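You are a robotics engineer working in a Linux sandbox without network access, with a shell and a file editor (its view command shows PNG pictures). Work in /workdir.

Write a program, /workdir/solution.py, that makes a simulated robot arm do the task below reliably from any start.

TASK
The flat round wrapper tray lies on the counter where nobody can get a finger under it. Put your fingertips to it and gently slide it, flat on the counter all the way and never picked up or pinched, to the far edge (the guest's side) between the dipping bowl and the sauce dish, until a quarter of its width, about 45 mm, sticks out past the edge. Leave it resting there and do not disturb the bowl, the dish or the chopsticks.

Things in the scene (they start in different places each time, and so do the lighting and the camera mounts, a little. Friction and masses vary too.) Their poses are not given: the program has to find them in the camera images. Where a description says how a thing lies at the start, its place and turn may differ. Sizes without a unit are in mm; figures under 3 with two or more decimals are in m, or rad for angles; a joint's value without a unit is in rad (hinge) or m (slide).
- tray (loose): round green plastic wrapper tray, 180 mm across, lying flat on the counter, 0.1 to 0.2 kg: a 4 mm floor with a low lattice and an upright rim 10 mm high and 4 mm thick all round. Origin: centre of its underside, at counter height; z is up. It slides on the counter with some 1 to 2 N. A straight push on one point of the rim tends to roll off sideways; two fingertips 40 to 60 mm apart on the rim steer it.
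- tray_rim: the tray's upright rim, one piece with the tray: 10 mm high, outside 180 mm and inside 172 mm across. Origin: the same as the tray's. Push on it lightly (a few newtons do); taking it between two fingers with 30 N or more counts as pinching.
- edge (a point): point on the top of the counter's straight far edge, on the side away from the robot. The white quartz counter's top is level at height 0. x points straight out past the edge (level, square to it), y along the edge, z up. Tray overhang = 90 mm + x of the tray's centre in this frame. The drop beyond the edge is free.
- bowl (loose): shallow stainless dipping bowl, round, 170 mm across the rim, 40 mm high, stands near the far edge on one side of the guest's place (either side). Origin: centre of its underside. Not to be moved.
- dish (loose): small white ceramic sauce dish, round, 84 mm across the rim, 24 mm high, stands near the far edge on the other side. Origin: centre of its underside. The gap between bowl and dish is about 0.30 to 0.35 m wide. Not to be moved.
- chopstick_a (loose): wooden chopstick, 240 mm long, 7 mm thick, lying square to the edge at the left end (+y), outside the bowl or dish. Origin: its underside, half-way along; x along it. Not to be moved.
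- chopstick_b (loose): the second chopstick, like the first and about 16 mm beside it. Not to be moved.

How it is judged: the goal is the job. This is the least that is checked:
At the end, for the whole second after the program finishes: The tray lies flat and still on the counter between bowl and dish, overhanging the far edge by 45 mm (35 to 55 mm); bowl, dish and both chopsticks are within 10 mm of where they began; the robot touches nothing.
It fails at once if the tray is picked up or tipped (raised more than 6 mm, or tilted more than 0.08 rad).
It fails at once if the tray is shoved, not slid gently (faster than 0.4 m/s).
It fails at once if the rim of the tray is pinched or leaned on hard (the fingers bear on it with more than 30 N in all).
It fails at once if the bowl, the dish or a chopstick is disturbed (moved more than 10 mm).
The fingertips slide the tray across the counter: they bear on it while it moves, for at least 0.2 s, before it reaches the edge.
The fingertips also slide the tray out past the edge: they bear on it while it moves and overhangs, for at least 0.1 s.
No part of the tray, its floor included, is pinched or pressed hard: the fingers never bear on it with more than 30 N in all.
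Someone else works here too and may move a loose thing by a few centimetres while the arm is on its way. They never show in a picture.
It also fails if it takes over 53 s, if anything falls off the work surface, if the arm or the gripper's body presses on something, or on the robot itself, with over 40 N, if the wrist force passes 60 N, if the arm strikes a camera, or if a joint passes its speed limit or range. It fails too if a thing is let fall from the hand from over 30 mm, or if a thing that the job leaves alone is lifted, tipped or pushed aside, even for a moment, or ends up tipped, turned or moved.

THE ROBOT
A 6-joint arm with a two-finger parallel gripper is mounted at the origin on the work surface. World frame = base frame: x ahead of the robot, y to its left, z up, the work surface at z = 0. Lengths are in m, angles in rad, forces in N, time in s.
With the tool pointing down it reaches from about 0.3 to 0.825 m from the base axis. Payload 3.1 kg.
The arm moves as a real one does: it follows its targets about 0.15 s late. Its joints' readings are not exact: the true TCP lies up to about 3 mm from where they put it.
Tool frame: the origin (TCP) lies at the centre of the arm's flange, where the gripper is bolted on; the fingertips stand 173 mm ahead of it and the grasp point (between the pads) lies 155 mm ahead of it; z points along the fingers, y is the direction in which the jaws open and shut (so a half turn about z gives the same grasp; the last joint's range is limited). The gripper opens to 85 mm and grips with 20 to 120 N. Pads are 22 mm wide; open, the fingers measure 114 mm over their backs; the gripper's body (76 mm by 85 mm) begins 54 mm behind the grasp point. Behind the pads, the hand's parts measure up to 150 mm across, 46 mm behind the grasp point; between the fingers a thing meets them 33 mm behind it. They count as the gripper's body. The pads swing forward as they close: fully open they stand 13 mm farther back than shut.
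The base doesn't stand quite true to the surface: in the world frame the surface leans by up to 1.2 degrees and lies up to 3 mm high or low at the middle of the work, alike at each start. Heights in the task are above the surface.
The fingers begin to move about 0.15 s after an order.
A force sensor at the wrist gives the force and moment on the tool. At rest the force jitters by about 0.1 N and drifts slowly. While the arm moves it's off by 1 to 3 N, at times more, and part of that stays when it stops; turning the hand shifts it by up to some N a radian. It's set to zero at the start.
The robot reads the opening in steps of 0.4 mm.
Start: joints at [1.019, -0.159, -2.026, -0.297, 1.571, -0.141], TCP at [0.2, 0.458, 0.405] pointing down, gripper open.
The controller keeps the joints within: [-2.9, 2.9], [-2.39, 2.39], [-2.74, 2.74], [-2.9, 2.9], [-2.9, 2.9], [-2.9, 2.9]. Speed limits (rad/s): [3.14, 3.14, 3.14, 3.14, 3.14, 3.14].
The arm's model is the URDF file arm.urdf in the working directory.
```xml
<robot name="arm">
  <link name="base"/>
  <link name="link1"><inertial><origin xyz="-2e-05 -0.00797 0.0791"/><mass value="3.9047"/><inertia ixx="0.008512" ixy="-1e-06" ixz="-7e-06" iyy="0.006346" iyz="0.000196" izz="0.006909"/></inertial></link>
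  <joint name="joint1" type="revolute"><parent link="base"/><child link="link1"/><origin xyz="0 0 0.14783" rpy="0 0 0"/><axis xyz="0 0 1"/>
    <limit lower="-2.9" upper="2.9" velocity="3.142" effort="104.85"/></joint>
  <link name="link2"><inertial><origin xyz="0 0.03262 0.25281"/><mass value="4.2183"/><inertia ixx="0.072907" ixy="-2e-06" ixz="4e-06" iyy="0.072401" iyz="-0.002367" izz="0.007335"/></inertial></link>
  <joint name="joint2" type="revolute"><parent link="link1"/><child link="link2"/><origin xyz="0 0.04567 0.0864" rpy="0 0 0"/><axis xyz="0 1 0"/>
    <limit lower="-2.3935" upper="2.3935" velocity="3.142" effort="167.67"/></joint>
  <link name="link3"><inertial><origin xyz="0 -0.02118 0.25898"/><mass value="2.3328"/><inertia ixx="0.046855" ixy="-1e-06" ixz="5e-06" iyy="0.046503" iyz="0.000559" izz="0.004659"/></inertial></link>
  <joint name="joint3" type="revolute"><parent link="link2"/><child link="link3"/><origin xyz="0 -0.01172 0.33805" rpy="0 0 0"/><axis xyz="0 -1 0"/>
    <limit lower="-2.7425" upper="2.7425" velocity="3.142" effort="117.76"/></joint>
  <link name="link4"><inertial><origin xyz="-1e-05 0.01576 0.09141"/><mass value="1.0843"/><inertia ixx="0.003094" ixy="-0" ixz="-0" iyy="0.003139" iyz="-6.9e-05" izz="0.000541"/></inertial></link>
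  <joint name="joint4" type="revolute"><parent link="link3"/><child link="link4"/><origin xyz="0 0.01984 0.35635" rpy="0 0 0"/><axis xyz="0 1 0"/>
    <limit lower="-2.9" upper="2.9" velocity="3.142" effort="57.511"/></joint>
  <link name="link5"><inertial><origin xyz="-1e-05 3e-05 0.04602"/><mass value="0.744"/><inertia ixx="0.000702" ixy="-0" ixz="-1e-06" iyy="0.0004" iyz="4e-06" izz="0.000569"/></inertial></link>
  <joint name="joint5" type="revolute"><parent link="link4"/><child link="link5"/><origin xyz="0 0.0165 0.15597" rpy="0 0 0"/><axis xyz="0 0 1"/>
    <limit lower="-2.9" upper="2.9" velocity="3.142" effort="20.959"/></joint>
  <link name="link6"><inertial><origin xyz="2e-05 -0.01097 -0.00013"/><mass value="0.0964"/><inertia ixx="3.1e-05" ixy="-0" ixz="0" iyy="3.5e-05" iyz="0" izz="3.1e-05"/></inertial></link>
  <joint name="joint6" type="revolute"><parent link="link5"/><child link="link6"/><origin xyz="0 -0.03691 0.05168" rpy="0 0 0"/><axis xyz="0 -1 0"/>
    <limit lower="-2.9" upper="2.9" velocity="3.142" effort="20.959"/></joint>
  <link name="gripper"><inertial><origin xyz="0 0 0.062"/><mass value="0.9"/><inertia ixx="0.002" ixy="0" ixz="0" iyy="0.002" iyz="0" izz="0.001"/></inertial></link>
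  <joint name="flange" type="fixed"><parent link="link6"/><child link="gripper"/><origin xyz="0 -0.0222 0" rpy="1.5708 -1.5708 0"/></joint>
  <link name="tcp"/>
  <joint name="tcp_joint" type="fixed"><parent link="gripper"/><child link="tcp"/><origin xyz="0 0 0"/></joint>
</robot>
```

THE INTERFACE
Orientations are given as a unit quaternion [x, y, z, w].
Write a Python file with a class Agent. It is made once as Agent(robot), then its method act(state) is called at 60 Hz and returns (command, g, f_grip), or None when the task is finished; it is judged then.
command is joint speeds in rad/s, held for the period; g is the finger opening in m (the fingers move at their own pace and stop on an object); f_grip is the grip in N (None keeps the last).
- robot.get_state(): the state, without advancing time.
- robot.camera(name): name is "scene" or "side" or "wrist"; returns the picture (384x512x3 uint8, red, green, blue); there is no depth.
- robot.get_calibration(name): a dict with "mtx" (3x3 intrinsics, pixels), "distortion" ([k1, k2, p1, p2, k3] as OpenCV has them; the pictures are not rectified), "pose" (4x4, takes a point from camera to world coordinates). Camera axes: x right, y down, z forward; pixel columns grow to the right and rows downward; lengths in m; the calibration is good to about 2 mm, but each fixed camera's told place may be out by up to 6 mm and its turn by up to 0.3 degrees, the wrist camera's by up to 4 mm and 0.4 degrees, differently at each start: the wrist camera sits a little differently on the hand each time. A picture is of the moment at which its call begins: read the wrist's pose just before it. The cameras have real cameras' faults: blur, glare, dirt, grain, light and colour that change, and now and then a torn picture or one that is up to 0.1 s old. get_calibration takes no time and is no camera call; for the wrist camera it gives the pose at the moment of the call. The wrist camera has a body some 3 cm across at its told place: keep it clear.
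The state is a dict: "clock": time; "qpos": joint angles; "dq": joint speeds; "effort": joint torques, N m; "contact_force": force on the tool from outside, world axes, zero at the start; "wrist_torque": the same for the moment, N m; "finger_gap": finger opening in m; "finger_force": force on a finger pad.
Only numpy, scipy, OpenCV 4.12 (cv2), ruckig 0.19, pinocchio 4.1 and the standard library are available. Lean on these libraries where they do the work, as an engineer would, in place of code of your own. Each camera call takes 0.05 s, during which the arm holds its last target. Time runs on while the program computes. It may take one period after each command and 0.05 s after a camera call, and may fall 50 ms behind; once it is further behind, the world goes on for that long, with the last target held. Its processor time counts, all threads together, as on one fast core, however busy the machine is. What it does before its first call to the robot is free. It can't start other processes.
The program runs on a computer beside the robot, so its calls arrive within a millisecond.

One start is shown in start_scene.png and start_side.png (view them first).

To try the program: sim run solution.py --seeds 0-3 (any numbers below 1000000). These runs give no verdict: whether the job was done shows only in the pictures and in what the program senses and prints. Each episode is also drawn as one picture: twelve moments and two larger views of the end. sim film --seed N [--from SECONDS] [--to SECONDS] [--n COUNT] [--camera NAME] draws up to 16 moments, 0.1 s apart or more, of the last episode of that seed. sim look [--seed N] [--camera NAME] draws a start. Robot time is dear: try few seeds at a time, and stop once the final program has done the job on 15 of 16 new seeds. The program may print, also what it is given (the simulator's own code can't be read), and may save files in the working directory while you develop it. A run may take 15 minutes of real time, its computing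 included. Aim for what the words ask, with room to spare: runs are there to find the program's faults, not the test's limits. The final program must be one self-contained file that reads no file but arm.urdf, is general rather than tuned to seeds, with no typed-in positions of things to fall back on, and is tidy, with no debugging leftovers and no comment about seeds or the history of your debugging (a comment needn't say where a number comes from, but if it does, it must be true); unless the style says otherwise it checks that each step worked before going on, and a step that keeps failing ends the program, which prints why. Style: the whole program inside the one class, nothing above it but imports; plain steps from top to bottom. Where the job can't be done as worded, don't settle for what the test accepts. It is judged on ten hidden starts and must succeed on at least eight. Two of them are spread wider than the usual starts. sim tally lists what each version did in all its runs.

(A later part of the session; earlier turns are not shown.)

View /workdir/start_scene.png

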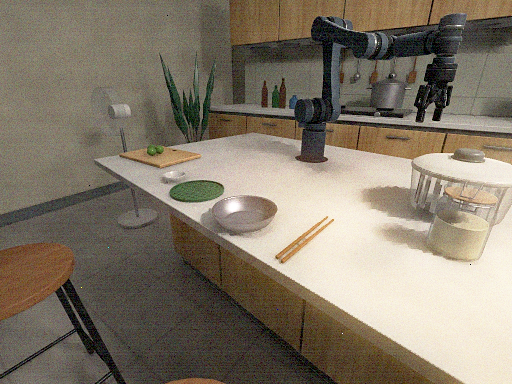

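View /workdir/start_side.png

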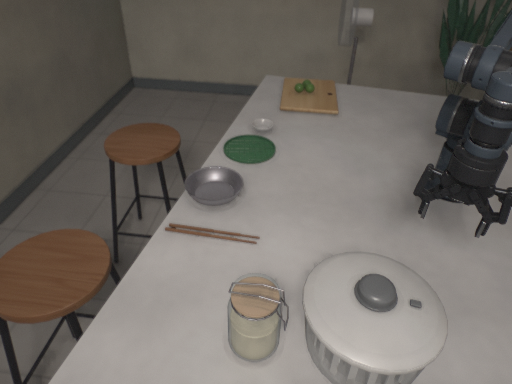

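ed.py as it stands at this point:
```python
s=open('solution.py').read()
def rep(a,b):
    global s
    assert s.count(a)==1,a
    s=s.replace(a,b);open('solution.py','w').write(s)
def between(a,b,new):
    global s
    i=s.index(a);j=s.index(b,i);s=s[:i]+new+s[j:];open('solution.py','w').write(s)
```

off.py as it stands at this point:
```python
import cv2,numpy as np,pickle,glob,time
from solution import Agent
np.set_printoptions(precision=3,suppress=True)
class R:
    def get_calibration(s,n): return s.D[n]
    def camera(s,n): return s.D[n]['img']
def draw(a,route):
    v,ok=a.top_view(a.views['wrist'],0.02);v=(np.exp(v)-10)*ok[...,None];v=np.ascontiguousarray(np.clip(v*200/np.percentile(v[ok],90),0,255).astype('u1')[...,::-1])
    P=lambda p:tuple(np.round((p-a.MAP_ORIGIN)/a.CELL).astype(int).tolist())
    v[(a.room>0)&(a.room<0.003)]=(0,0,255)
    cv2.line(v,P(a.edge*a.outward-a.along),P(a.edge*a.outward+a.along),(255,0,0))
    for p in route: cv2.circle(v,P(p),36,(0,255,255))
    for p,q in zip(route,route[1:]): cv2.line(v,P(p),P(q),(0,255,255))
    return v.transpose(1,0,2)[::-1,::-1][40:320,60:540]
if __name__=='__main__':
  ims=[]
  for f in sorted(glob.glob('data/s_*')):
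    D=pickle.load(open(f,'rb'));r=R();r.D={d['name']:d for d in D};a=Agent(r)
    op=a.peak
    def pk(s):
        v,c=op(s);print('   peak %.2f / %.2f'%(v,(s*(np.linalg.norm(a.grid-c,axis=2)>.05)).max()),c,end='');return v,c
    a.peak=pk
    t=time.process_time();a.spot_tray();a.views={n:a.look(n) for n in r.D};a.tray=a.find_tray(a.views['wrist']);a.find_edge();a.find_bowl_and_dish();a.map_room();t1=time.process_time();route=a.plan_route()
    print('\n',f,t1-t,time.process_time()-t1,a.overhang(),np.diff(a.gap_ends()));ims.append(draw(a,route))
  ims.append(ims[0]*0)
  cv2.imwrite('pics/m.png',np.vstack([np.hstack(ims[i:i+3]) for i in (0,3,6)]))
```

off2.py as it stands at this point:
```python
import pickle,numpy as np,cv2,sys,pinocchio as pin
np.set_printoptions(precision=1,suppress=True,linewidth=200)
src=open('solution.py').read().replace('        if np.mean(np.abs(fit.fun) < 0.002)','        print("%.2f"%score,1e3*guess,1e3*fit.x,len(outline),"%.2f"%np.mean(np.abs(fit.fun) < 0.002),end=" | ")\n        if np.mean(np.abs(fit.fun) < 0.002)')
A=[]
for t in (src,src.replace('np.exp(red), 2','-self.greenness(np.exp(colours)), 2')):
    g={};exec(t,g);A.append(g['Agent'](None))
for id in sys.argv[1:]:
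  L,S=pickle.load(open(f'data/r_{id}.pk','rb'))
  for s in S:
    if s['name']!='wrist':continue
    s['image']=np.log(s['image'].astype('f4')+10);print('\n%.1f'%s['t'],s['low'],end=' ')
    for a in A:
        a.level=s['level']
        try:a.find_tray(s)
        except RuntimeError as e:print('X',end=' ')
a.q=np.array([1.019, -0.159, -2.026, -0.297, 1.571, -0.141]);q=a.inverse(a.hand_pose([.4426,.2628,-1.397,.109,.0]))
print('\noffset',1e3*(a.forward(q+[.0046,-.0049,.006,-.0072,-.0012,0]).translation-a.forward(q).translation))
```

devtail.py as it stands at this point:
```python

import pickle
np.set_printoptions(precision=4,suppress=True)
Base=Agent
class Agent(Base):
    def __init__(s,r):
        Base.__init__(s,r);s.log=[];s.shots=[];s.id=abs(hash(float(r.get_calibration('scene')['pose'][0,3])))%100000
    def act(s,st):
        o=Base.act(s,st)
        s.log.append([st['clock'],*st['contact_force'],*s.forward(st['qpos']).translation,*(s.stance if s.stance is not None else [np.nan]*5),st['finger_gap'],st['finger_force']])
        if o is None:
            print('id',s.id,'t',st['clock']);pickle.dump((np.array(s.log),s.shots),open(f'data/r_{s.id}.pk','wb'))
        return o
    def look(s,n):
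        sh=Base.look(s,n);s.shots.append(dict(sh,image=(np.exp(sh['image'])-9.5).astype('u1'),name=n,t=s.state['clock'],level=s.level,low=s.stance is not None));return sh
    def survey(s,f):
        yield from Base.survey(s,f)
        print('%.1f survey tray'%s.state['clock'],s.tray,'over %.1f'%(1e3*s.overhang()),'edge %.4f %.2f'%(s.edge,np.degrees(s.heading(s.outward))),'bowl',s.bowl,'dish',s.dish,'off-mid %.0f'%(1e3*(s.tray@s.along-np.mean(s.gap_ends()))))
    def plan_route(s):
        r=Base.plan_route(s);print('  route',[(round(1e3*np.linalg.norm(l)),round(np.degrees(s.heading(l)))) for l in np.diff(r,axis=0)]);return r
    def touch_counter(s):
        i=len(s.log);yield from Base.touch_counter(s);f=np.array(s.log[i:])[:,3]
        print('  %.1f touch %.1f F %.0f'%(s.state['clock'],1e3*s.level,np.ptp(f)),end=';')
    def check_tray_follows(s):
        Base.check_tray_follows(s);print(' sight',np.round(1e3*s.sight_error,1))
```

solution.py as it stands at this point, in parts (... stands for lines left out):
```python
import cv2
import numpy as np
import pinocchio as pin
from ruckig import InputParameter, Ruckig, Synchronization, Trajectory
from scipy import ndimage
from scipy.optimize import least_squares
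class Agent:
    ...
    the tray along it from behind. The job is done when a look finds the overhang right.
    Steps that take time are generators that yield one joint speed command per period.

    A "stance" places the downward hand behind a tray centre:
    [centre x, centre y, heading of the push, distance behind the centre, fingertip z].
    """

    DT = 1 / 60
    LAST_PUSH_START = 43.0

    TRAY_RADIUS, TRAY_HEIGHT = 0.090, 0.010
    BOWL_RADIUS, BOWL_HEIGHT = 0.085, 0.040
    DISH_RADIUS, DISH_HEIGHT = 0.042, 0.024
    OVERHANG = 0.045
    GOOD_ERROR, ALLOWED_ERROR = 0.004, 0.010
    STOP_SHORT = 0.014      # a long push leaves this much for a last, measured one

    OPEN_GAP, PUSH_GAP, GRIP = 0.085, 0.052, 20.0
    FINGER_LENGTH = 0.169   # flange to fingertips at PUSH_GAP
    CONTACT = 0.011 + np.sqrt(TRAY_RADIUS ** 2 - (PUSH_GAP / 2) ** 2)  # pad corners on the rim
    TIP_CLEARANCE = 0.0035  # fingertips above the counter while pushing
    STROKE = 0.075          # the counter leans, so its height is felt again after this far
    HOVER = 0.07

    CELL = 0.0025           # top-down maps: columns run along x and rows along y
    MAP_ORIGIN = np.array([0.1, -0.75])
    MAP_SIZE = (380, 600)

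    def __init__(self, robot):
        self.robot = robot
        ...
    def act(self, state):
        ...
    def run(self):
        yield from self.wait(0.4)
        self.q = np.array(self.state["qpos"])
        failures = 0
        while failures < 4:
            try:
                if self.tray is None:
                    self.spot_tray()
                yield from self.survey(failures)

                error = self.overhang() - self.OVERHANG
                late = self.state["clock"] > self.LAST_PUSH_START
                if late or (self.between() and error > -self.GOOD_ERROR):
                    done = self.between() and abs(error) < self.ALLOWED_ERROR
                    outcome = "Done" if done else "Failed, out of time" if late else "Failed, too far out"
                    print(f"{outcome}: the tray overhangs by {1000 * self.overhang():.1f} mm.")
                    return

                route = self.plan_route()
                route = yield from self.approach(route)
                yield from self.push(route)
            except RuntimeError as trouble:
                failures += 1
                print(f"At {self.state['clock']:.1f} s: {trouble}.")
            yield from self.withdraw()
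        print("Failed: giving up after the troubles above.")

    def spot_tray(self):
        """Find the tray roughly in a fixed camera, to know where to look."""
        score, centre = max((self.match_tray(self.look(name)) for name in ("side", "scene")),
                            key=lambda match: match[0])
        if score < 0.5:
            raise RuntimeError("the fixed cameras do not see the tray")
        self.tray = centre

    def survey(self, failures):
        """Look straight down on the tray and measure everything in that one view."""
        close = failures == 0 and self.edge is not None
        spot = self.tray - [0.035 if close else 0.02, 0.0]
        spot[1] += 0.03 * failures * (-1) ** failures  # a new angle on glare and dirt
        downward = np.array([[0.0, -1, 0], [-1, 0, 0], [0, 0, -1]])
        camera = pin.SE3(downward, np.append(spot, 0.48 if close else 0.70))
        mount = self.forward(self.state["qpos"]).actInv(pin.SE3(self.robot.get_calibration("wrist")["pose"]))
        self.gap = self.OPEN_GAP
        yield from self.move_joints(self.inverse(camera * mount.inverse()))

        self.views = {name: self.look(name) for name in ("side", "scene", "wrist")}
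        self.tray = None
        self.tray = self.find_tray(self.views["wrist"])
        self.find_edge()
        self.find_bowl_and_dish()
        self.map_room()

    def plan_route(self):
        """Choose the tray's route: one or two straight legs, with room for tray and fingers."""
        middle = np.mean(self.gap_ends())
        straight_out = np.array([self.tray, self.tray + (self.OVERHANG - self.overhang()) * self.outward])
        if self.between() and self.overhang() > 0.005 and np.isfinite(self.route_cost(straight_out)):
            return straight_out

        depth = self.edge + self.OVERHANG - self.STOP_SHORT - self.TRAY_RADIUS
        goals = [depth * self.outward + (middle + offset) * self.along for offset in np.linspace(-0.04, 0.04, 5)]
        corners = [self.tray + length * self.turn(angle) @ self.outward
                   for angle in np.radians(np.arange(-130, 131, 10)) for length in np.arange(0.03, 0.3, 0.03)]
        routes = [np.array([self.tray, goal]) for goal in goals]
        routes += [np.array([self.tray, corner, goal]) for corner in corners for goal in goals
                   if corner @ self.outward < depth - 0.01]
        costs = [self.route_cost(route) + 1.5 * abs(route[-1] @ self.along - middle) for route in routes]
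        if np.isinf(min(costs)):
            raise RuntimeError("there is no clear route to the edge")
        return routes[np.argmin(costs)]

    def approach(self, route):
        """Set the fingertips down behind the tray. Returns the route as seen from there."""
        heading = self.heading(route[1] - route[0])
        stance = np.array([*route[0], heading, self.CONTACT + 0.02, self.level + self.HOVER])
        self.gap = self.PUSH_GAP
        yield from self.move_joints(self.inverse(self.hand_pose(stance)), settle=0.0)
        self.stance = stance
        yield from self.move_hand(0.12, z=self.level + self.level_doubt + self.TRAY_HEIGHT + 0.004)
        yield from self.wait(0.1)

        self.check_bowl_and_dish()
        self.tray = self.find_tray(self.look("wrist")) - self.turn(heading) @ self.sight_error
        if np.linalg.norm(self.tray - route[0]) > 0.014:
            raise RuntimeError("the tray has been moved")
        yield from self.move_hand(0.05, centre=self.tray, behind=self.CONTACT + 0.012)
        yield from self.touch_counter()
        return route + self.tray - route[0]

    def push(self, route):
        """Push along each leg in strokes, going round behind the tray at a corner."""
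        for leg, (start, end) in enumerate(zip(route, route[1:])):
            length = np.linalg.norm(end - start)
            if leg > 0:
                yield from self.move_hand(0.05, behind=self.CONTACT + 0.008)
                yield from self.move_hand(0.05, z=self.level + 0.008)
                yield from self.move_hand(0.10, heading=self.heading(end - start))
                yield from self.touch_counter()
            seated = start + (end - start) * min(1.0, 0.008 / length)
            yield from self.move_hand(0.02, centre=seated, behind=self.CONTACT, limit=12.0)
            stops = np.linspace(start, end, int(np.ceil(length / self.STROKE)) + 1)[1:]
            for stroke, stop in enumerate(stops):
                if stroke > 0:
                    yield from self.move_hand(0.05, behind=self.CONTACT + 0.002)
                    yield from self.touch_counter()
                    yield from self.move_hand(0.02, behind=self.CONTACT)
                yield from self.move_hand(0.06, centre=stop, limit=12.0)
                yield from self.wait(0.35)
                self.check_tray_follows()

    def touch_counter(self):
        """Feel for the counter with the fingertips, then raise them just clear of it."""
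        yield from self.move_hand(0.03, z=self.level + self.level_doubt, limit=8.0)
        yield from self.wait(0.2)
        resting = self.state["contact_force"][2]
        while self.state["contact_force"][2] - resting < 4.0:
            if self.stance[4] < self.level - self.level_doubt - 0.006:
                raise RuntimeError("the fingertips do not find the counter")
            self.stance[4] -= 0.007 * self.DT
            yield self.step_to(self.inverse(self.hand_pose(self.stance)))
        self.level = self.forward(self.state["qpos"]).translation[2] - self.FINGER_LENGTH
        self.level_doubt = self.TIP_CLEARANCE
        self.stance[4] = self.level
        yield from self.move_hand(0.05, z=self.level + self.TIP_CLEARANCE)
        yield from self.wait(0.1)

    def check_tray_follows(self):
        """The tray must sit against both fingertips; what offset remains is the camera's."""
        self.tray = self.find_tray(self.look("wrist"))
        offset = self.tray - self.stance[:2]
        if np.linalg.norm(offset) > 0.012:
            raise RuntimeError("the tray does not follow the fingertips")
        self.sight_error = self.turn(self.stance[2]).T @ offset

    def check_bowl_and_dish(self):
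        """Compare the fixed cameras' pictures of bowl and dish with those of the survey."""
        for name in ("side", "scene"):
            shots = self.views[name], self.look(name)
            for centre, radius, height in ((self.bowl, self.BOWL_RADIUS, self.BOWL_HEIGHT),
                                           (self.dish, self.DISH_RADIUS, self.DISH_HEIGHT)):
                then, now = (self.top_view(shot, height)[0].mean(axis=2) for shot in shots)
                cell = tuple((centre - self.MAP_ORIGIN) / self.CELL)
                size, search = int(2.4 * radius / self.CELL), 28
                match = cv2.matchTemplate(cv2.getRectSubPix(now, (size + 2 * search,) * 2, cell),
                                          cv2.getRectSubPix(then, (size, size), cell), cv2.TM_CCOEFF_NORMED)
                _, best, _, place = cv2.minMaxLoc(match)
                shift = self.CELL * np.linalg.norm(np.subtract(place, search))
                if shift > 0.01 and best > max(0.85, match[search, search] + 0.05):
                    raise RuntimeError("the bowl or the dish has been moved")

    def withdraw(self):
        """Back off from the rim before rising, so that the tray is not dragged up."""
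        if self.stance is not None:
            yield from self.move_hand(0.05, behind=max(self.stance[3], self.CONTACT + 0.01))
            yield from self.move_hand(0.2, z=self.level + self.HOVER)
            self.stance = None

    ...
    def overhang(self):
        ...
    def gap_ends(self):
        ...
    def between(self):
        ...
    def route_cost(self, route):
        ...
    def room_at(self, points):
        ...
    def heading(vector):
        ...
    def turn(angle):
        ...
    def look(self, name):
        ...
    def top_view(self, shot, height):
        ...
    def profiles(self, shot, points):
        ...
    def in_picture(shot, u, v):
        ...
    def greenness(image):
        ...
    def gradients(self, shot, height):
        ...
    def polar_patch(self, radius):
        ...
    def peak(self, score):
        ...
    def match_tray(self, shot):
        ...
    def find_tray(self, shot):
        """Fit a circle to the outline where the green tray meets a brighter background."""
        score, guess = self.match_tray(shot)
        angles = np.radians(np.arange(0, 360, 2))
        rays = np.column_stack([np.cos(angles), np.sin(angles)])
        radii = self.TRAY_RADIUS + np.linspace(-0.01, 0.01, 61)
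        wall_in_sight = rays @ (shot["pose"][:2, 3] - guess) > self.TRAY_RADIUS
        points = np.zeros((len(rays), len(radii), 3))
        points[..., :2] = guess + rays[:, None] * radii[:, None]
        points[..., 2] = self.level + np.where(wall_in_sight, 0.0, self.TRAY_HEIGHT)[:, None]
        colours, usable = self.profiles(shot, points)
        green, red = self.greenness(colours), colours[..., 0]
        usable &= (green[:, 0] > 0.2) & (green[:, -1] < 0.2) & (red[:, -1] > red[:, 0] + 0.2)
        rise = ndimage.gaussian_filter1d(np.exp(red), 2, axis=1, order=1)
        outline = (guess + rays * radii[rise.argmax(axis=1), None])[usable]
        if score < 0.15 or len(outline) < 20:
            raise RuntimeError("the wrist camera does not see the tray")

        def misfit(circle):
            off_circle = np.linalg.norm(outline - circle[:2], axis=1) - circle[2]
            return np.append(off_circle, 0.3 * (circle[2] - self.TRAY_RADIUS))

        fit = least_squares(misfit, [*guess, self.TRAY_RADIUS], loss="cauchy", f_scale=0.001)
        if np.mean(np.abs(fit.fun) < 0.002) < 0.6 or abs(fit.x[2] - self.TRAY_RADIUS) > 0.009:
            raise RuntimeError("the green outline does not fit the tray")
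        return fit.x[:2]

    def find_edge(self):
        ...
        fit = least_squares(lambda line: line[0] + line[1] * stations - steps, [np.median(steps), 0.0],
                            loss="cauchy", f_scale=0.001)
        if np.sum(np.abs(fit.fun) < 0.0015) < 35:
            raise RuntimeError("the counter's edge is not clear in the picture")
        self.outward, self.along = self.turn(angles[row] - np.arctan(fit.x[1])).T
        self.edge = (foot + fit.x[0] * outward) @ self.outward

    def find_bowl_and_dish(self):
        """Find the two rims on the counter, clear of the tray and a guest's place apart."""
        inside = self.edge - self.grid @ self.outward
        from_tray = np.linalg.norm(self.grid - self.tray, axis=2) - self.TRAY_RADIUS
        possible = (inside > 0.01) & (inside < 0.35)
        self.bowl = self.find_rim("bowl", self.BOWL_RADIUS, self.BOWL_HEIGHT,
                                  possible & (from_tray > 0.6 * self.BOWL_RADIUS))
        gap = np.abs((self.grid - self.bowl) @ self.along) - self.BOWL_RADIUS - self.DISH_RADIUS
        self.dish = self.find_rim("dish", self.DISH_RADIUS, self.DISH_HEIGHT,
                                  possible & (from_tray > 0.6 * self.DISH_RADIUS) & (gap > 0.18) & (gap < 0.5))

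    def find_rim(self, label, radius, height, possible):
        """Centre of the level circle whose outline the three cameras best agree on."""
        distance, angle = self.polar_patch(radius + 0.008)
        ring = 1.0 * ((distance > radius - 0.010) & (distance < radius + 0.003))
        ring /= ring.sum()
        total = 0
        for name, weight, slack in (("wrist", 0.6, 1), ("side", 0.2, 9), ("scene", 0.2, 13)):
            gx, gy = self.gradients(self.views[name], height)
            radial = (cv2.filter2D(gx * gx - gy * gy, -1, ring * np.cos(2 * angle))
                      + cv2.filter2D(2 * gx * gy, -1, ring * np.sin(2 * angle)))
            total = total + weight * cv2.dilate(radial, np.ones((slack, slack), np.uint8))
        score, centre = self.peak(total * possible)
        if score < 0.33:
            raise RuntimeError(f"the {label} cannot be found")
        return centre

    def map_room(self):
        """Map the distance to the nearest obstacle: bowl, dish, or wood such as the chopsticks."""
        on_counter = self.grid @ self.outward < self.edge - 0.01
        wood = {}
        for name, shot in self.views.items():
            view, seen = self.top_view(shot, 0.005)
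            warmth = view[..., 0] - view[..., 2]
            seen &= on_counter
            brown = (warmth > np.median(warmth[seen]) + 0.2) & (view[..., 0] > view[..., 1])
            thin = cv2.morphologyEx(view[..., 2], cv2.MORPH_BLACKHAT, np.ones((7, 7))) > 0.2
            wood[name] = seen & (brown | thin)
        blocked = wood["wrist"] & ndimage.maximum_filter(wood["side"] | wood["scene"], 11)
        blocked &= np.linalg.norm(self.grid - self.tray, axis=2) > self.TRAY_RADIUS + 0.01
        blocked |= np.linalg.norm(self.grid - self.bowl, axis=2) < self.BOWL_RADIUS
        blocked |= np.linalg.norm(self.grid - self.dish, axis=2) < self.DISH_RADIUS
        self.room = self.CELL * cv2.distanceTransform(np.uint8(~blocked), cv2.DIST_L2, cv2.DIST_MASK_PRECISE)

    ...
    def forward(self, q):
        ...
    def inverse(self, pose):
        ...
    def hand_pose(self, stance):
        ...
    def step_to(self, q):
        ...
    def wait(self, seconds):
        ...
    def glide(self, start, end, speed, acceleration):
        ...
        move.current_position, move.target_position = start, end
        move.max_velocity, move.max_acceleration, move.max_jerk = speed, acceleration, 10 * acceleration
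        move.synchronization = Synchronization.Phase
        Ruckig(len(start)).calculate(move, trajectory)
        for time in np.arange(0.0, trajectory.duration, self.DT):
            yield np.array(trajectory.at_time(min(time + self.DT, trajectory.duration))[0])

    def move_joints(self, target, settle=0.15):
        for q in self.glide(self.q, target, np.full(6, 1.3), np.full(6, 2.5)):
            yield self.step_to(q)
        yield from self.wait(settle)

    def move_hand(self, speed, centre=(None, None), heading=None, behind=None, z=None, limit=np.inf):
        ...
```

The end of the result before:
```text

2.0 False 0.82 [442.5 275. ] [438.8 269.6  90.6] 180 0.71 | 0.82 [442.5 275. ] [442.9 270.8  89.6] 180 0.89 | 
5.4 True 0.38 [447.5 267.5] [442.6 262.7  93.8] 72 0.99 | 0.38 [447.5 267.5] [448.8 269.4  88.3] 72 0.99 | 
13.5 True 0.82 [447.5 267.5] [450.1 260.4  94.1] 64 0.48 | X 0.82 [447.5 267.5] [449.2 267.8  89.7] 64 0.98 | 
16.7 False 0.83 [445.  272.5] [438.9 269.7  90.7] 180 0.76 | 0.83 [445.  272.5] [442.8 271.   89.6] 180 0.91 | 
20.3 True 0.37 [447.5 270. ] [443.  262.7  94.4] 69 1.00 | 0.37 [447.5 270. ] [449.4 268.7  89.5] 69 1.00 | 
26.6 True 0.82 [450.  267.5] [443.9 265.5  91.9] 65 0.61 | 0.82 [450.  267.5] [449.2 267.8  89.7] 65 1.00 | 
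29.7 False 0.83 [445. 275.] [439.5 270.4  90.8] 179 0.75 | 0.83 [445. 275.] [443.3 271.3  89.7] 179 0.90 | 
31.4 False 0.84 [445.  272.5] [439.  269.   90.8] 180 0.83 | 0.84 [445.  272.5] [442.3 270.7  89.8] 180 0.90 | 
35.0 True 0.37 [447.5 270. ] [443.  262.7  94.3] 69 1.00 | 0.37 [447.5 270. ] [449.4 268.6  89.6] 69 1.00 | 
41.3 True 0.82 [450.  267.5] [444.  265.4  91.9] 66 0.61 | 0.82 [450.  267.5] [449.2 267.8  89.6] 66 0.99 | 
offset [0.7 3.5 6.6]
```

```bash
cd /workdir; python3 - <<'E'
from ed import *
rep('''        rise = ndimage.gaussian_filter1d(np.exp(red), 2, axis=1, order=1)
        outline = (guess + rays * radii[rise.argmax(axis=1), None])[usable]''','''        rise = ndimage.gaussian_filter1d(self.greenness(np.exp(colours)), 3, axis=1, order=1)
        outline = (guess + rays * radii[rise.argmin(axis=1), None])[usable]''')
rep("outline where the green tray meets a brighter background.","outline where the green ends; unlike brightness, it ignores shadows.")
rep("(red[:, -1] > red[:, 0] + 0.2)","(red[:, -1] > red[:, 0] - 0.3)")
rep("np.abs(fit.fun) < 0.002) < 0.6","np.abs(fit.fun) < 0.003) < 0.6")
rep('''        yield from self.wait(0.4)
        self.q = np.array(self.state["qpos"])
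''','''        self.q = np.array(self.state["qpos"])
''')
rep('''        self.tray = None
        self.tray = self.find''','''        self.q = np.array(self.robot.get_state()["qpos"])  # at rest, the joints are on their targets
        self.tray = None
        self.tray = self.find''')
rep('''            self.stance[4] -= 0.007 * self.DT''','''            self.stance[4] -= self.TOUCH_SPEED * self.DT''')
rep("- resting < 4.0","- resting < 3.0")
rep('''self.level = self.forward(self.state["qpos"]).translation[2] - self.FINGER_LENGTH''','''self.level = self.stance[4] + self.TOUCH_SPEED * self.LAG''')
rep('''        self.stance[4] = self.level
''','''        self.stance[4] = self.level + 0.001
''')
rep("    DT = 1 / 60\n","    DT = 1 / 60\n    LAG = 0.15\n")
rep("    HOVER = 0.07\n","    TOUCH_SPEED = 0.008\n    HOVER = 0.07\n")
rep("def check_bowl_and_dish","def check_nothing_moved");rep("self.check_bowl_and_dish","self.check_nothing_moved")
rep("pictures of bowl and dish with","pictures of tray, bowl and dish with")
rep('''            for centre, radius, height in ((self.bowl, self.BOWL_RADIUS, self.BOWL_HEIGHT),
                                           (self.dish, self.DISH_RADIUS, self.DISH_HEIGHT)):''','''            for label, centre, radius, height in (("tray", self.tray, self.TRAY_RADIUS, self.TRAY_HEIGHT),
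                                                  ("bowl", self.bowl, self.BOWL_RADIUS, self.BOWL_HEIGHT),
                                                  ("dish", self.dish, self.DISH_RADIUS, self.DISH_HEIGHT)):''')
rep('"the bowl or the dish has been moved"','f"the {label} has been moved"')
rep('''> 0.014:
            raise RuntimeError("the tray has been moved")''','''> 0.018:
            raise RuntimeError("the tray is not where it was")''')
rep("settle=0.15","settle=0.3")
E
cat > off3.py <<'E'
import cv2,numpy as np,pickle,glob
from off import *
cases=[]
for f in sorted(glob.glob('data/s_*')):
    D=pickle.load(open(f,'rb'));r=R();r.D={d['name']:d for d in D};a=Agent(r)
    a.views={n:a.look(n) for n in r.D};a.tray=a.find_tray(a.views['wrist']);a.find_edge();a.find_bowl_and_dish()
    near=np.linalg.norm(a.grid-a.dish,axis=2)<.04
    v,_=a.top_view(a.views['wrist'],.024);g=v.mean(2)
    d,an=a.polar_patch(.06);col=[]
    gx,gy=a.gradients(a.views['wrist'],.024)
    def rad(lo,hi):
        k=1.*((d>lo)&(d<hi));k/=k.sum();return cv2.filter2D(gx*gx-gy*gy,-1,k*np.cos(2*an))+cv2.filter2D(2*gx*gy,-1,k*np.sin(2*an))
    def mean(im,lo,hi):
        k=1.*((d>=lo)&(d<hi));return cv2.filter2D(im,-1,k/k.sum())
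    ridge=np.tanh((g-cv2.GaussianBlur(g,(0,0),1.5))/0.02)
    for sc in (rad(.032,.045),rad(.015,.045),mean(ridge,.038,.042),rad(.032,.045)+mean(ridge,.038,.042)*.5):
        val,c=a.peak(sc*near);cell=(a.dish-a.MAP_ORIGIN)/a.CELL
        p=cv2.getRectSubPix(np.exp(g),(61,61),tuple(cell));p=cv2.cvtColor(cv2.resize(cv2.normalize(p,None,0,255,cv2.NORM_MINMAX).astype('u1'),None,fx=3,fy=3),cv2.COLOR_GRAY2BGR)
        cv2.circle(p,tuple(int(x) for x in np.round(91+3*(c-a.dish)/a.CELL)),50,(0,0,255));cv2.putText(p,'%.2f'%val,(2,14),0,.5,(255,0,0));col.append(p)
    cases.append(np.vstack(col))
cv2.imwrite('pics/m.png',np.hstack(cases))
E
python3 off3.py
```

View /workdir/pics/m.png

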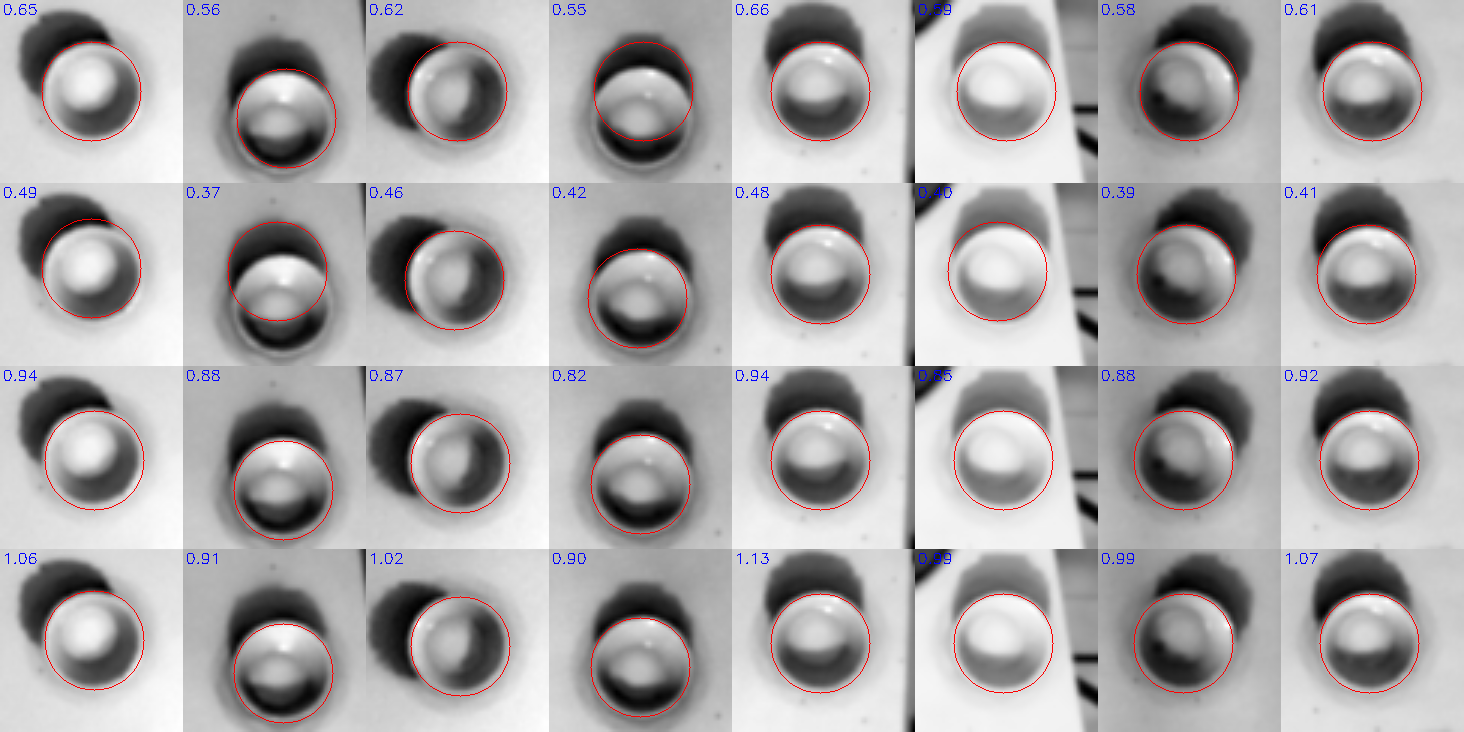

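```bash
cd /workdir; python3 - <<'E'
from ed import *
between("        possible = (inside","        distance, angle = self.polar","""        near_edge = (inside > 0.01) & (inside < 0.35)
        evidence = self.outline_evidence(self.BOWL_RADIUS, self.BOWL_HEIGHT)
        score, self.bowl = self.peak(evidence * (near_edge & (from_tray > 0.6 * self.BOWL_RADIUS)))
        if score < 0.35:
            raise RuntimeError("the bowl cannot be found")

        # The dish's shadow is as round as the dish, but has no thin bright rim.
        grey = self.top_view(self.views["wrist"], self.DISH_HEIGHT)[0].mean(axis=2)
        bright_lines = np.tanh((grey - cv2.GaussianBlur(grey, (0, 0), 1.5)) / 0.02)
        rim = 1.0 * (np.abs(self.polar_patch(self.DISH_RADIUS)[0] - self.DISH_RADIUS + 0.002) < 0.002)
        evidence = self.outline_evidence(self.DISH_RADIUS, self.DISH_HEIGHT)
        evidence += 0.3 * cv2.filter2D(bright_lines, -1, rim / rim.sum())
        gap = np.abs((self.grid - self.bowl) @ self.along) - self.BOWL_RADIUS - self.DISH_RADIUS
        score, self.dish = self.peak(evidence * (near_edge & (from_tray > 0.6 * self.DISH_RADIUS)
                                                 & (gap > 0.18) & (gap < 0.5)))
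        if score < 0.4:
            raise RuntimeError("the dish cannot be found")

    def outline_evidence(self, radius, height):
        \"\"\"Map of how well the three cameras see a level circle centred on each cell.\"\"\"
""")
between("        score, centre = self.peak(total","    def map_room","        return total\n\n")
E
python3 off.py | grep peak | cut -c100-; cat solution.py devtail.py > dev.py; sim run dev.py --seeds 0-1
```

```text
.08]   peak 0.72 / 0.32 [ 0.498 -0.268]   peak 0.78 / 0.22 [0.65 0.26]
0.127]   peak 0.75 / 0.38 [0.718 0.182]   peak 0.61 / 0.27 [ 0.65 -0.28]
   peak 0.58 / 0.34 [0.598 0.39 ]   peak 0.80 / 0.20 [ 0.635 -0.022]
   peak 0.78 / 0.36 [0.632 0.28 ]   peak 0.64 / 0.24 [ 0.598 -0.213]
0.09 ]   peak 0.67 / 0.45 [ 0.625 -0.29 ]   peak 0.83 / 0.32 [0.62 0.15]
0.03 ]   peak 0.72 / 0.40 [ 0.578 -0.345]   peak 0.76 / 0.26 [0.715 0.093]
0.057]   peak 0.73 / 0.40 [ 0.605 -0.242]   peak 0.79 / 0.27 [0.645 0.167]
0.172]   peak 0.67 / 0.29 [ 0.593 -0.342]   peak 0.80 / 0.25 [0.65  0.143]
seed 0: ran (28.62 s, 1.08 s of it while the program computed)
  peaks (forces smoothed over 0.04 s; joint_speed as a share of its limit): {'wrist_N': 9.94, 'joint_speed': 0.43}
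  printed:
    2.1 survey tray [ 0.5972 -0.0293] over -70.6 edge 0.7546 -9.37 bowl [ 0.575  -0.3475] dish [0.7125 0.0925] off-mid 68
      route [(122, -43)]
      9.0 touch 2.4 F 9; sight [-0.1 -0.4]
      12.8 touch 2.3 F 12; sight [-0.2 -0. ]
    17.5 survey tray [ 0.6876 -0.1133] over 33.0 edge 0.7538 -9.32 bowl [ 0.575  -0.3475] dish [0.7125 0.09  ] off-mid 1
      route [(12, -9)]
      22.5 touch 5.1 F 9; sight [-0.1 -1.1]
    26.5 survey tray [ 0.699  -0.1157] over 45.4 edge 0.7532 -9.31 bowl [ 0.575 -0.345] dish [0.7125 0.09  ] off-mid -1
    Done: the tray overhangs by 45.4 mm.
    id 71169 t 26.5417
seed 1: ran (42.39 s, 1.14 s of it while the program computed)
  peaks (forces smoothed over 0.04 s; joint_speed as a share of its limit): {'wrist_N': 10.81, 'joint_speed': 0.41}
  printed:
    1.8 survey tray [0.4431 0.271 ] over -181.6 edge 0.7549 9.96 bowl [0.5975 0.395 ] dish [ 0.6375 -0.0225] off-mid 135
      route [(60, -80), (233, -14)]
      9.7 touch -2.1 F 8; sight [0.2 4.6]
      16.1 touch -1.6 F 12; sight [-0.7  2.1]
      19.8 touch -1.4 F 13; sight [-0.7  2.2]
      23.4 touch -1.1 F 12; sight [-0.6  2.3]
      27.0 touch -0.8 F 11; sight [-0.7  2.4]
    31.4 survey tray [0.6836 0.156 ] over 34.9 edge 0.7554 9.82 bowl [0.5975 0.3925] dish [ 0.635 -0.025] off-mid -17
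      route [(10, 10)]
      36.4 touch 2.0 F 6; sight [-0.3  2.1]
    40.3 survey tray [0.6942 0.1582] over 46.1 edge 0.7549 9.80 bowl [0.6025 0.39  ] dish [ 0.635 -0.025] off-mid -15
    Done: the tray overhangs by 46.1 mm.
    id 13089 t 40.2917
seed 0 drawn, picture: /workdir/pics/film_12_0.png
seed 1 drawn, picture: /workdir/pics/film_12_1.png
2 run
```

View /workdir/pics/film_12_1.png

```bash
cd /workdir; cat > plot.py <<'E'
import pickle,numpy as np,cv2,sys
out=[]
for id in sys.argv[1:]:
    L,S=pickle.load(open(f'data/r_{id}.pk','rb'));im=np.full((300,1600,3),255,'u1')
    for v in range(-10,20,5): cv2.line(im,(0,200-10*v),(1600,200-10*v),(210,)*3);cv2.putText(im,str(v),(0,200-10*v),0,.4,(0,0,0))
    for t in range(5,45,5): cv2.putText(im,str(t),((t-4)*42,295),0,.4,(0,0,0))
    def pl(y,c): cv2.polylines(im,[np.int32(np.c_[(L[:,0]-4)*42,np.clip(200-10*np.nan_to_num(y,nan=99),-5,305)])],False,c)
    pl(L[:,3],(0,160,0));pl((L[:,6]-.169)*1e3,(255,0,0));pl(L[:,11]*1e3,(0,0,255));pl(np.r_[0,np.linalg.norm(np.diff(L[:,4:6],axis=0),axis=1)/np.diff(L[:,0])]*50-10,(0,0,0));cv2.putText(im,id,(40,20),0,.6,(0,0,0));out.append(im)
cv2.imwrite('pics/m.png',np.vstack(out))
E
python3 plot.py 71169 13089
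```

View /workdir/pics/m.png

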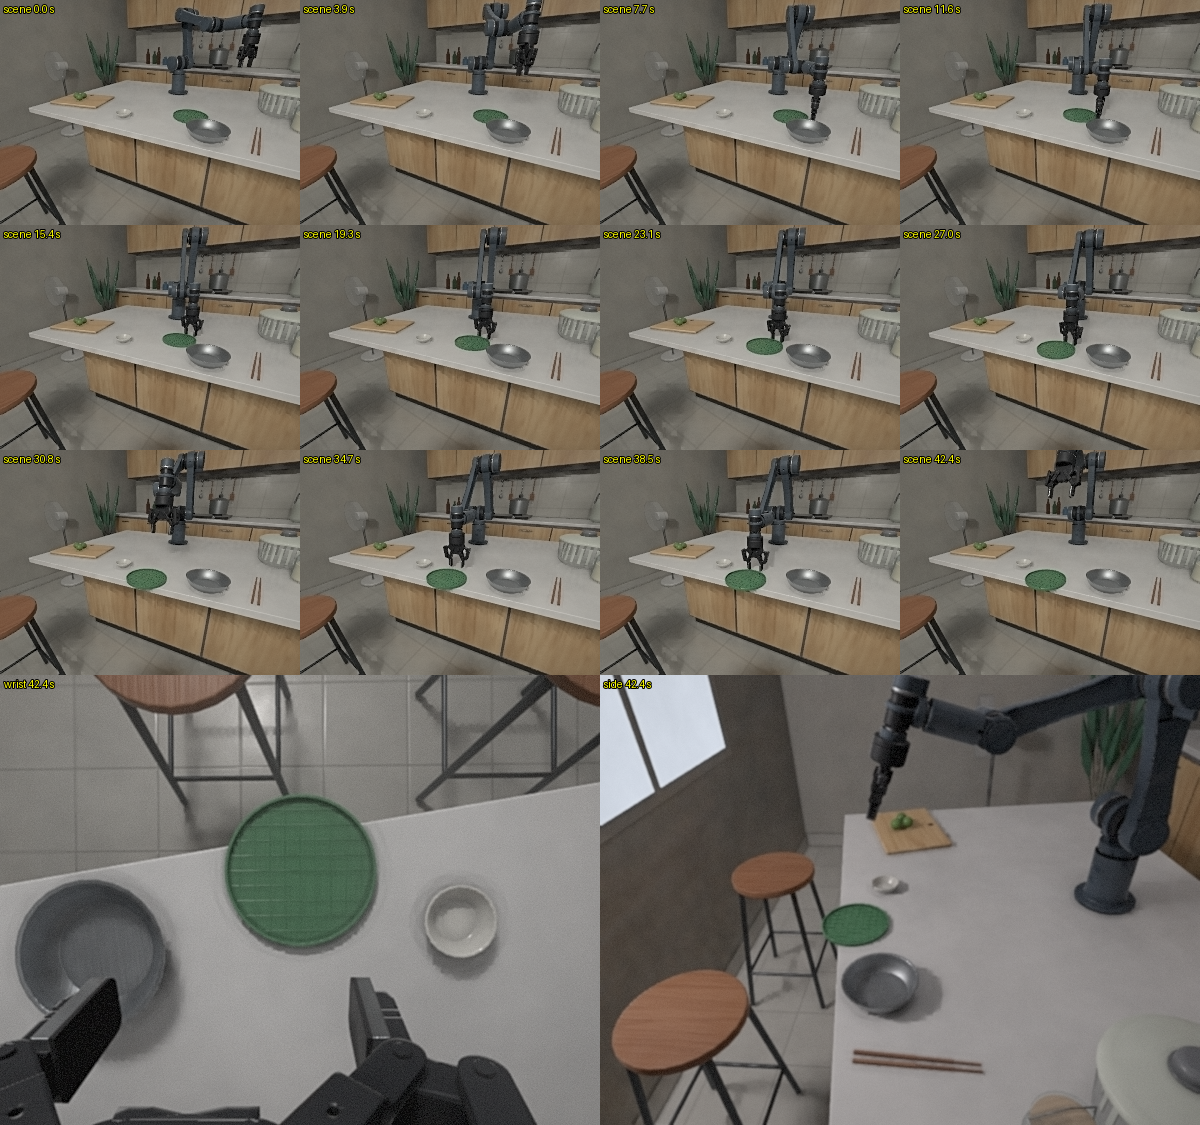

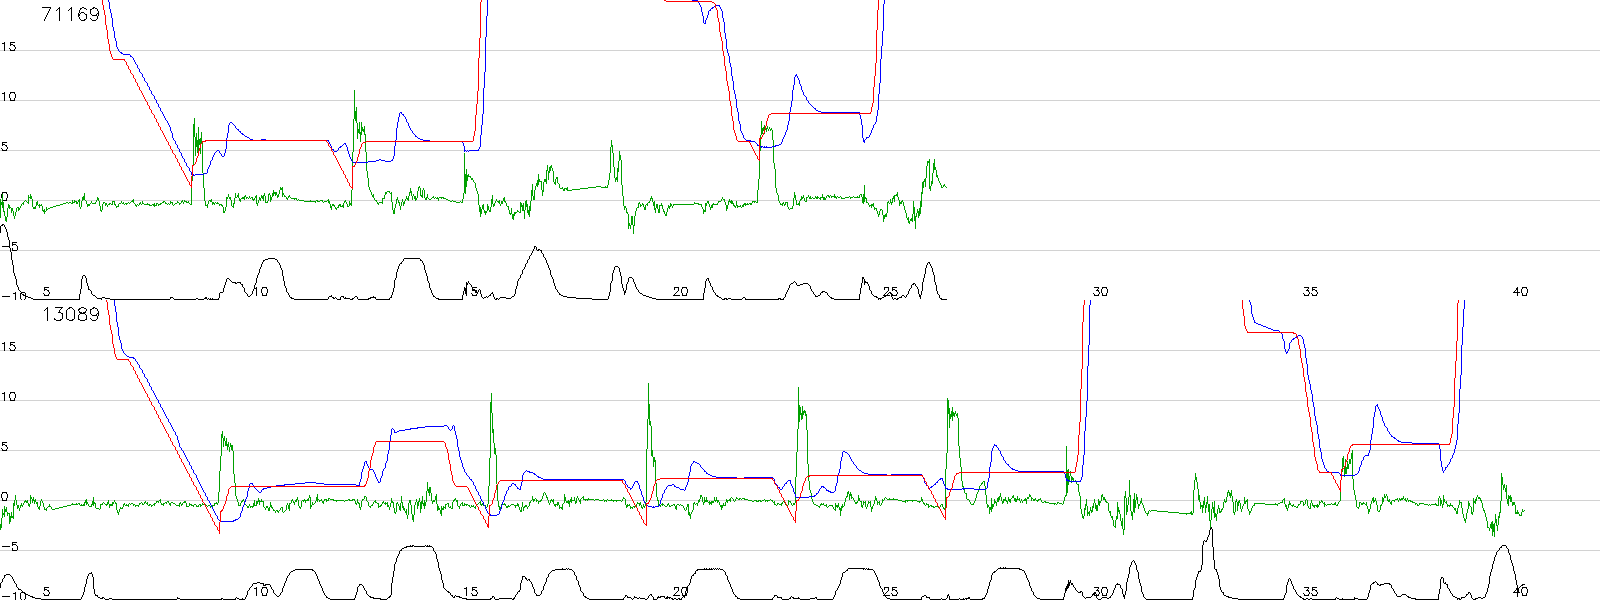

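```bash
cd /workdir; python3 - <<'E'
from ed import *
rep("    LAG = 0.15\n    LAST_PUSH_START = 43.0\n","    LAST_TWO_ROUNDS, LAST_ROUND = 21.0, 41.0  # latest clock at which these still fit in the time\n")
between("    TIP_CLEARANCE =","    TOUCH_SPEED","""    TIP_CLEARANCE = 0.003   # fingertips above the counter while pushing
    RUN_UP = 0.014          # the hand bobs as it sets off, so it starts this far from the rim
    FIRST_STROKE, STROKE = 0.08, 0.18  # longest strokes before and after the counter's slope is felt
""")
rep("TOUCH_SPEED = 0.008","TOUCH_SPEED = 0.009")
rep('''        failures = 0
        while''','''        failures, pushed = 0, False
        while''')
rep("self.survey(failures)","self.survey(pushed, failures)")
rep("self.LAST_PUSH_START","self.LAST_ROUND")
rep('''                yield from self.push(route)
            except RuntimeError as trouble:
                failures += 1
''','''                yield from self.push(route)
                pushed = True
            except RuntimeError as trouble:
                failures, pushed = failures + 1, False
''')
between("    def survey(","        downward =",'''    def survey(self, close, failures):
        """Look straight down on the tray and measure everything in that one view."""
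        spot = self.tray - [0.06 if close else 0.02, 0.0]
        spot[1] += 0.02 * failures * (-1) ** failures  # a new angle on glare and dirt
''')
rep("0.48 if close","0.52 if close")
rep('''        self.q = np.array(self.robot.get_state()["qpos"])  # at rest, the joints are on their targets
        self.tray = None
''','''        self.state = self.robot.get_state()
        self.q = np.array(self.state["qpos"])  # at rest, the joints are on their targets
''')
rep('''                if self.tray is None:
''','''                if not pushed:
''')
rep('''        if score < 0.5:
            raise RuntimeError("the fixed cameras do not see the tray")
        self.tray = centre
''','''        if score > 0.4:
            self.tray = centre
        elif self.tray is None:
            raise RuntimeError("the fixed cameras do not see the tray")
''')
rep("        self.find_bowl_and_dish()","        self.find_bowl_and_dish(close)")
rep("def find_bowl_and_dish(self):","def find_bowl_and_dish(self, near_last):")
rep('''        near_edge = (inside > 0.01) & (inside < 0.35)
''','''        bowl_area = dish_area = (inside > 0.01) & (inside < 0.38)
        if near_last:
            bowl_area = np.linalg.norm(self.grid - self.bowl, axis=2) < 0.08
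            dish_area = np.linalg.norm(self.grid - self.dish, axis=2) < 0.08
''')
rep("(near_edge & (from_tray > 0.6 * self.BOWL","(bowl_area & (from_tray > 0.6 * self.BOWL")
rep("(near_edge & (from_tray > 0.6 * self.DISH","(dish_area & (from_tray > 0.6 * self.DISH")
rep('''        depth = self.edge + self.OVERHANG - self.STOP_SHORT - self.TRAY_RADIUS
''','''        depth = self.edge + self.OVERHANG - self.TRAY_RADIUS
        if self.state["clock"] < self.LAST_TWO_ROUNDS:
            depth -= self.STOP_SHORT
''')
rep('''        yield from self.move_hand(0.05, centre=self.tray, behind=self.CONTACT + 0.012)
        yield from self.touch_counter()
''','''        yield from self.move_hand(0.05, centre=self.tray, behind=self.CONTACT + self.RUN_UP)
''')
rep("Set the fingertips down behind the tray.","Bring the fingertips low behind the tray.")
between("            length = np.linalg.norm(end - start)","    def touch_counter",'''            if leg > 0:
                yield from self.move_hand(0.12, heading=self.heading(end - start), z=self.level + 0.009, limit=15.0)
            heading, length = self.heading(end - start), np.linalg.norm(end - start)
            covered, slope = 0.0, 0.0
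            yield from self.touch_counter(self.level)
            start_level = self.level
            while covered < length:
                if covered > 0:
                    yield from self.touch_counter(start_level + slope * covered)
                    slope = np.clip((self.level - start_level) / covered, -0.025, 0.025)
                covered = min(length, covered + (self.STROKE if covered > 0 else self.FIRST_STROKE))
                yield from self.stroke(start + self.turn(heading) @ [covered, 0], start_level + slope * covered)

    def stroke(self, end, end_level):
        """Meet the rim slowly, slide the tray to the end, check it and back off."""
        way = end - self.stance[:2]
        seated = self.stance[:2] + way * 0.008 / max(0.008, np.linalg.norm(way))
        yield from self.move_hand(0.02, centre=seated, behind=self.CONTACT, limit=15.0)
        yield from self.move_hand(0.06, centre=end, z=end_level + self.TIP_CLEARANCE, limit=15.0)
        self.level = end_level
        yield from self.wait(0.35)
        self.check_tray_follows()
        yield from self.move_hand(0.06, behind=self.CONTACT + self.RUN_UP, z=self.level + 0.006)

''')
rep("self.touch_counter(self.level)","self.touch_counter()");rep("self.touch_counter(start_level + slope * covered)","self.touch_counter()")
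rep("self.level = self.stance[4] + self.TOUCH_SPEED * self.LAG",'self.level = self.forward(self.state["qpos"]).translation[2] - self.FINGER_LENGTH')
rep("self.level_doubt = self.TIP_CLEARANCE","self.level_doubt = 0.005")
rep("self.CONTACT + 0.01))","self.CONTACT + self.RUN_UP))")
E
sed -i 's/def survey(s,f)/def survey(s,*f)/;s/Base.survey(s,f)/Base.survey(s,*f)/' devtail.py; sed -i 's/find_bowl_and_dish()/find_bowl_and_dish(False);a.state={"clock":0}/' off.py
cat solution.py devtail.py > dev.py; sim run dev.py --seeds 4-7
```

```text
seed 4: ran (31.63 s, 1.17 s of it while the program computed)
  peaks (forces smoothed over 0.04 s; joint_speed as a share of its limit): {'wrist_N': 11.37, 'joint_speed': 0.44}
  printed:
    2.8 survey tray [ 0.5343 -0.1275] over -132.6 edge 0.7693 -7.86 bowl [0.715  0.1825] dish [ 0.6475 -0.28  ] off-mid -77
      route [(181, 17)]
      8.9 touch 4.6 F 9; sight [ 0.6 -0.6]
      13.9 touch 5.1 F 11; sight [ 0.5 -0.6]
    20.1 survey tray [ 0.7076 -0.0727] over 31.8 edge 0.7690 -7.91 bowl [0.715  0.1775] dish [ 0.6475 -0.28  ] off-mid 4
      route [(13, -8)]
      25.2 touch 5.0 F 8; sight [1.4 0.8]
    30.0 survey tray [ 0.7211 -0.0727] over 44.9 edge 0.7694 -7.91 bowl [0.7175 0.18  ] dish [ 0.6475 -0.28  ] off-mid 4
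    Done: the tray overhangs by 44.9 mm.
    id 129 t 29.5333
seed 5: ran (31.72 s, 1.16 s of it while the program computed)
  peaks (forces smoothed over 0.04 s; joint_speed as a share of its limit): {'wrist_N': 9.98, 'joint_speed': 0.43}
  printed:
    2.6 survey tray [ 0.6312 -0.079 ] over -34.8 edge 0.7600 -4.12 bowl [ 0.495  -0.2675] dish [0.65 0.26] off-mid -92
      route [(30, 6), (76, 57)]
      8.7 touch 4.6 F 9; sight [ 2.9 -2.7]
      13.9 touch 6.8 F 8; sight [ 1.9 -2.4]
    20.2 survey tray [ 0.7059 -0.0124] over 36.1 edge 0.7589 -4.11 bowl [ 0.5   -0.265] dish [0.65   0.2575] off-mid -21
      route [(9, -4)]
      25.5 touch 4.3 F 9; sight [ 3.8 -2.3]
    30.1 survey tray [ 0.7159 -0.0131] over 45.7 edge 0.7593 -4.13 bowl [ 0.5    -0.2675] dish [0.65   0.2575] off-mid -19
    Done: the tray overhangs by 45.7 mm.
    id 10145 t 29.625
seed 6: ran (32.34 s, 1.23 s of it while the program computed)
  peaks (forces smoothed over 0.04 s; joint_speed as a share of its limit): {'wrist_N': 12.23, 'joint_speed': 0.45}
  printed:
    2.7 survey tray [ 0.4746 -0.0552] over -177.0 edge 0.7431 -1.87 bowl [ 0.605  -0.2425] dish [0.645  0.1675] off-mid -44
      route [(218, 15)]
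      9.0 touch 2.7 F 13; sight [ 1.4 -0.6]
      14.0 touch 3.4 F 13; sight [ 1.3 -0.7]
    20.8 survey tray [0.6866 0.0025] over 33.8 edge 0.7423 -1.98 bowl [ 0.605  -0.2425] dish [0.645 0.165] off-mid 22
      route [(11, -2)]
      26.0 touch 4.0 F 9; sight [1.5 1.7]
    30.7 survey tray [0.6981 0.005 ] over 45.2 edge 0.7423 -1.96 bowl [ 0.605  -0.2425] dish [0.645 0.165] off-mid 25
    Done: the tray overhangs by 45.2 mm.
    id 90113 t 30.225
seed 7: ran (30.58 s, 1.17 s of it while the program computed)
  peaks (forces smoothed over 0.04 s; joint_speed as a share of its limit): {'wrist_N': 9.99, 'joint_speed': 0.41}
  printed:
    2.4 survey tray [0.5685 0.1032] over -90.2 edge 0.7380 -4.86 bowl [0.635 0.28 ] dish [ 0.5975 -0.2125] off-mid 87
      route [(138, -34)]
      8.8 touch 0.7 F 10; sight [1.  1.6]
      13.7 touch 2.0 F 11; sight [0.7 1.2]
    19.2 survey tray [0.6862 0.0287] over 34.0 edge 0.7373 -4.88 bowl [0.635  0.2775] dish [ 0.5975 -0.2125] off-mid 24
      route [(11, -5)]
      24.2 touch 3.6 F 9; sight [1.2 1.8]
    28.9 survey tray [0.6974 0.0287] over 45.2 edge 0.7372 -4.89 bowl [0.635  0.2775] dish [ 0.5975 -0.2125] off-mid 25
    Done: the tray overhangs by 45.2 mm.
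    id 1633 t 28.4917
seed 4 drawn, picture: /workdir/pics/film_16_4.png
seed 5 drawn, picture: /workdir/pics/film_16_5.png
seed 6 drawn, picture: /workdir/pics/film_16_6.png
seed 7 drawn, picture: /workdir/pics/film_16_7.png
4 run
```

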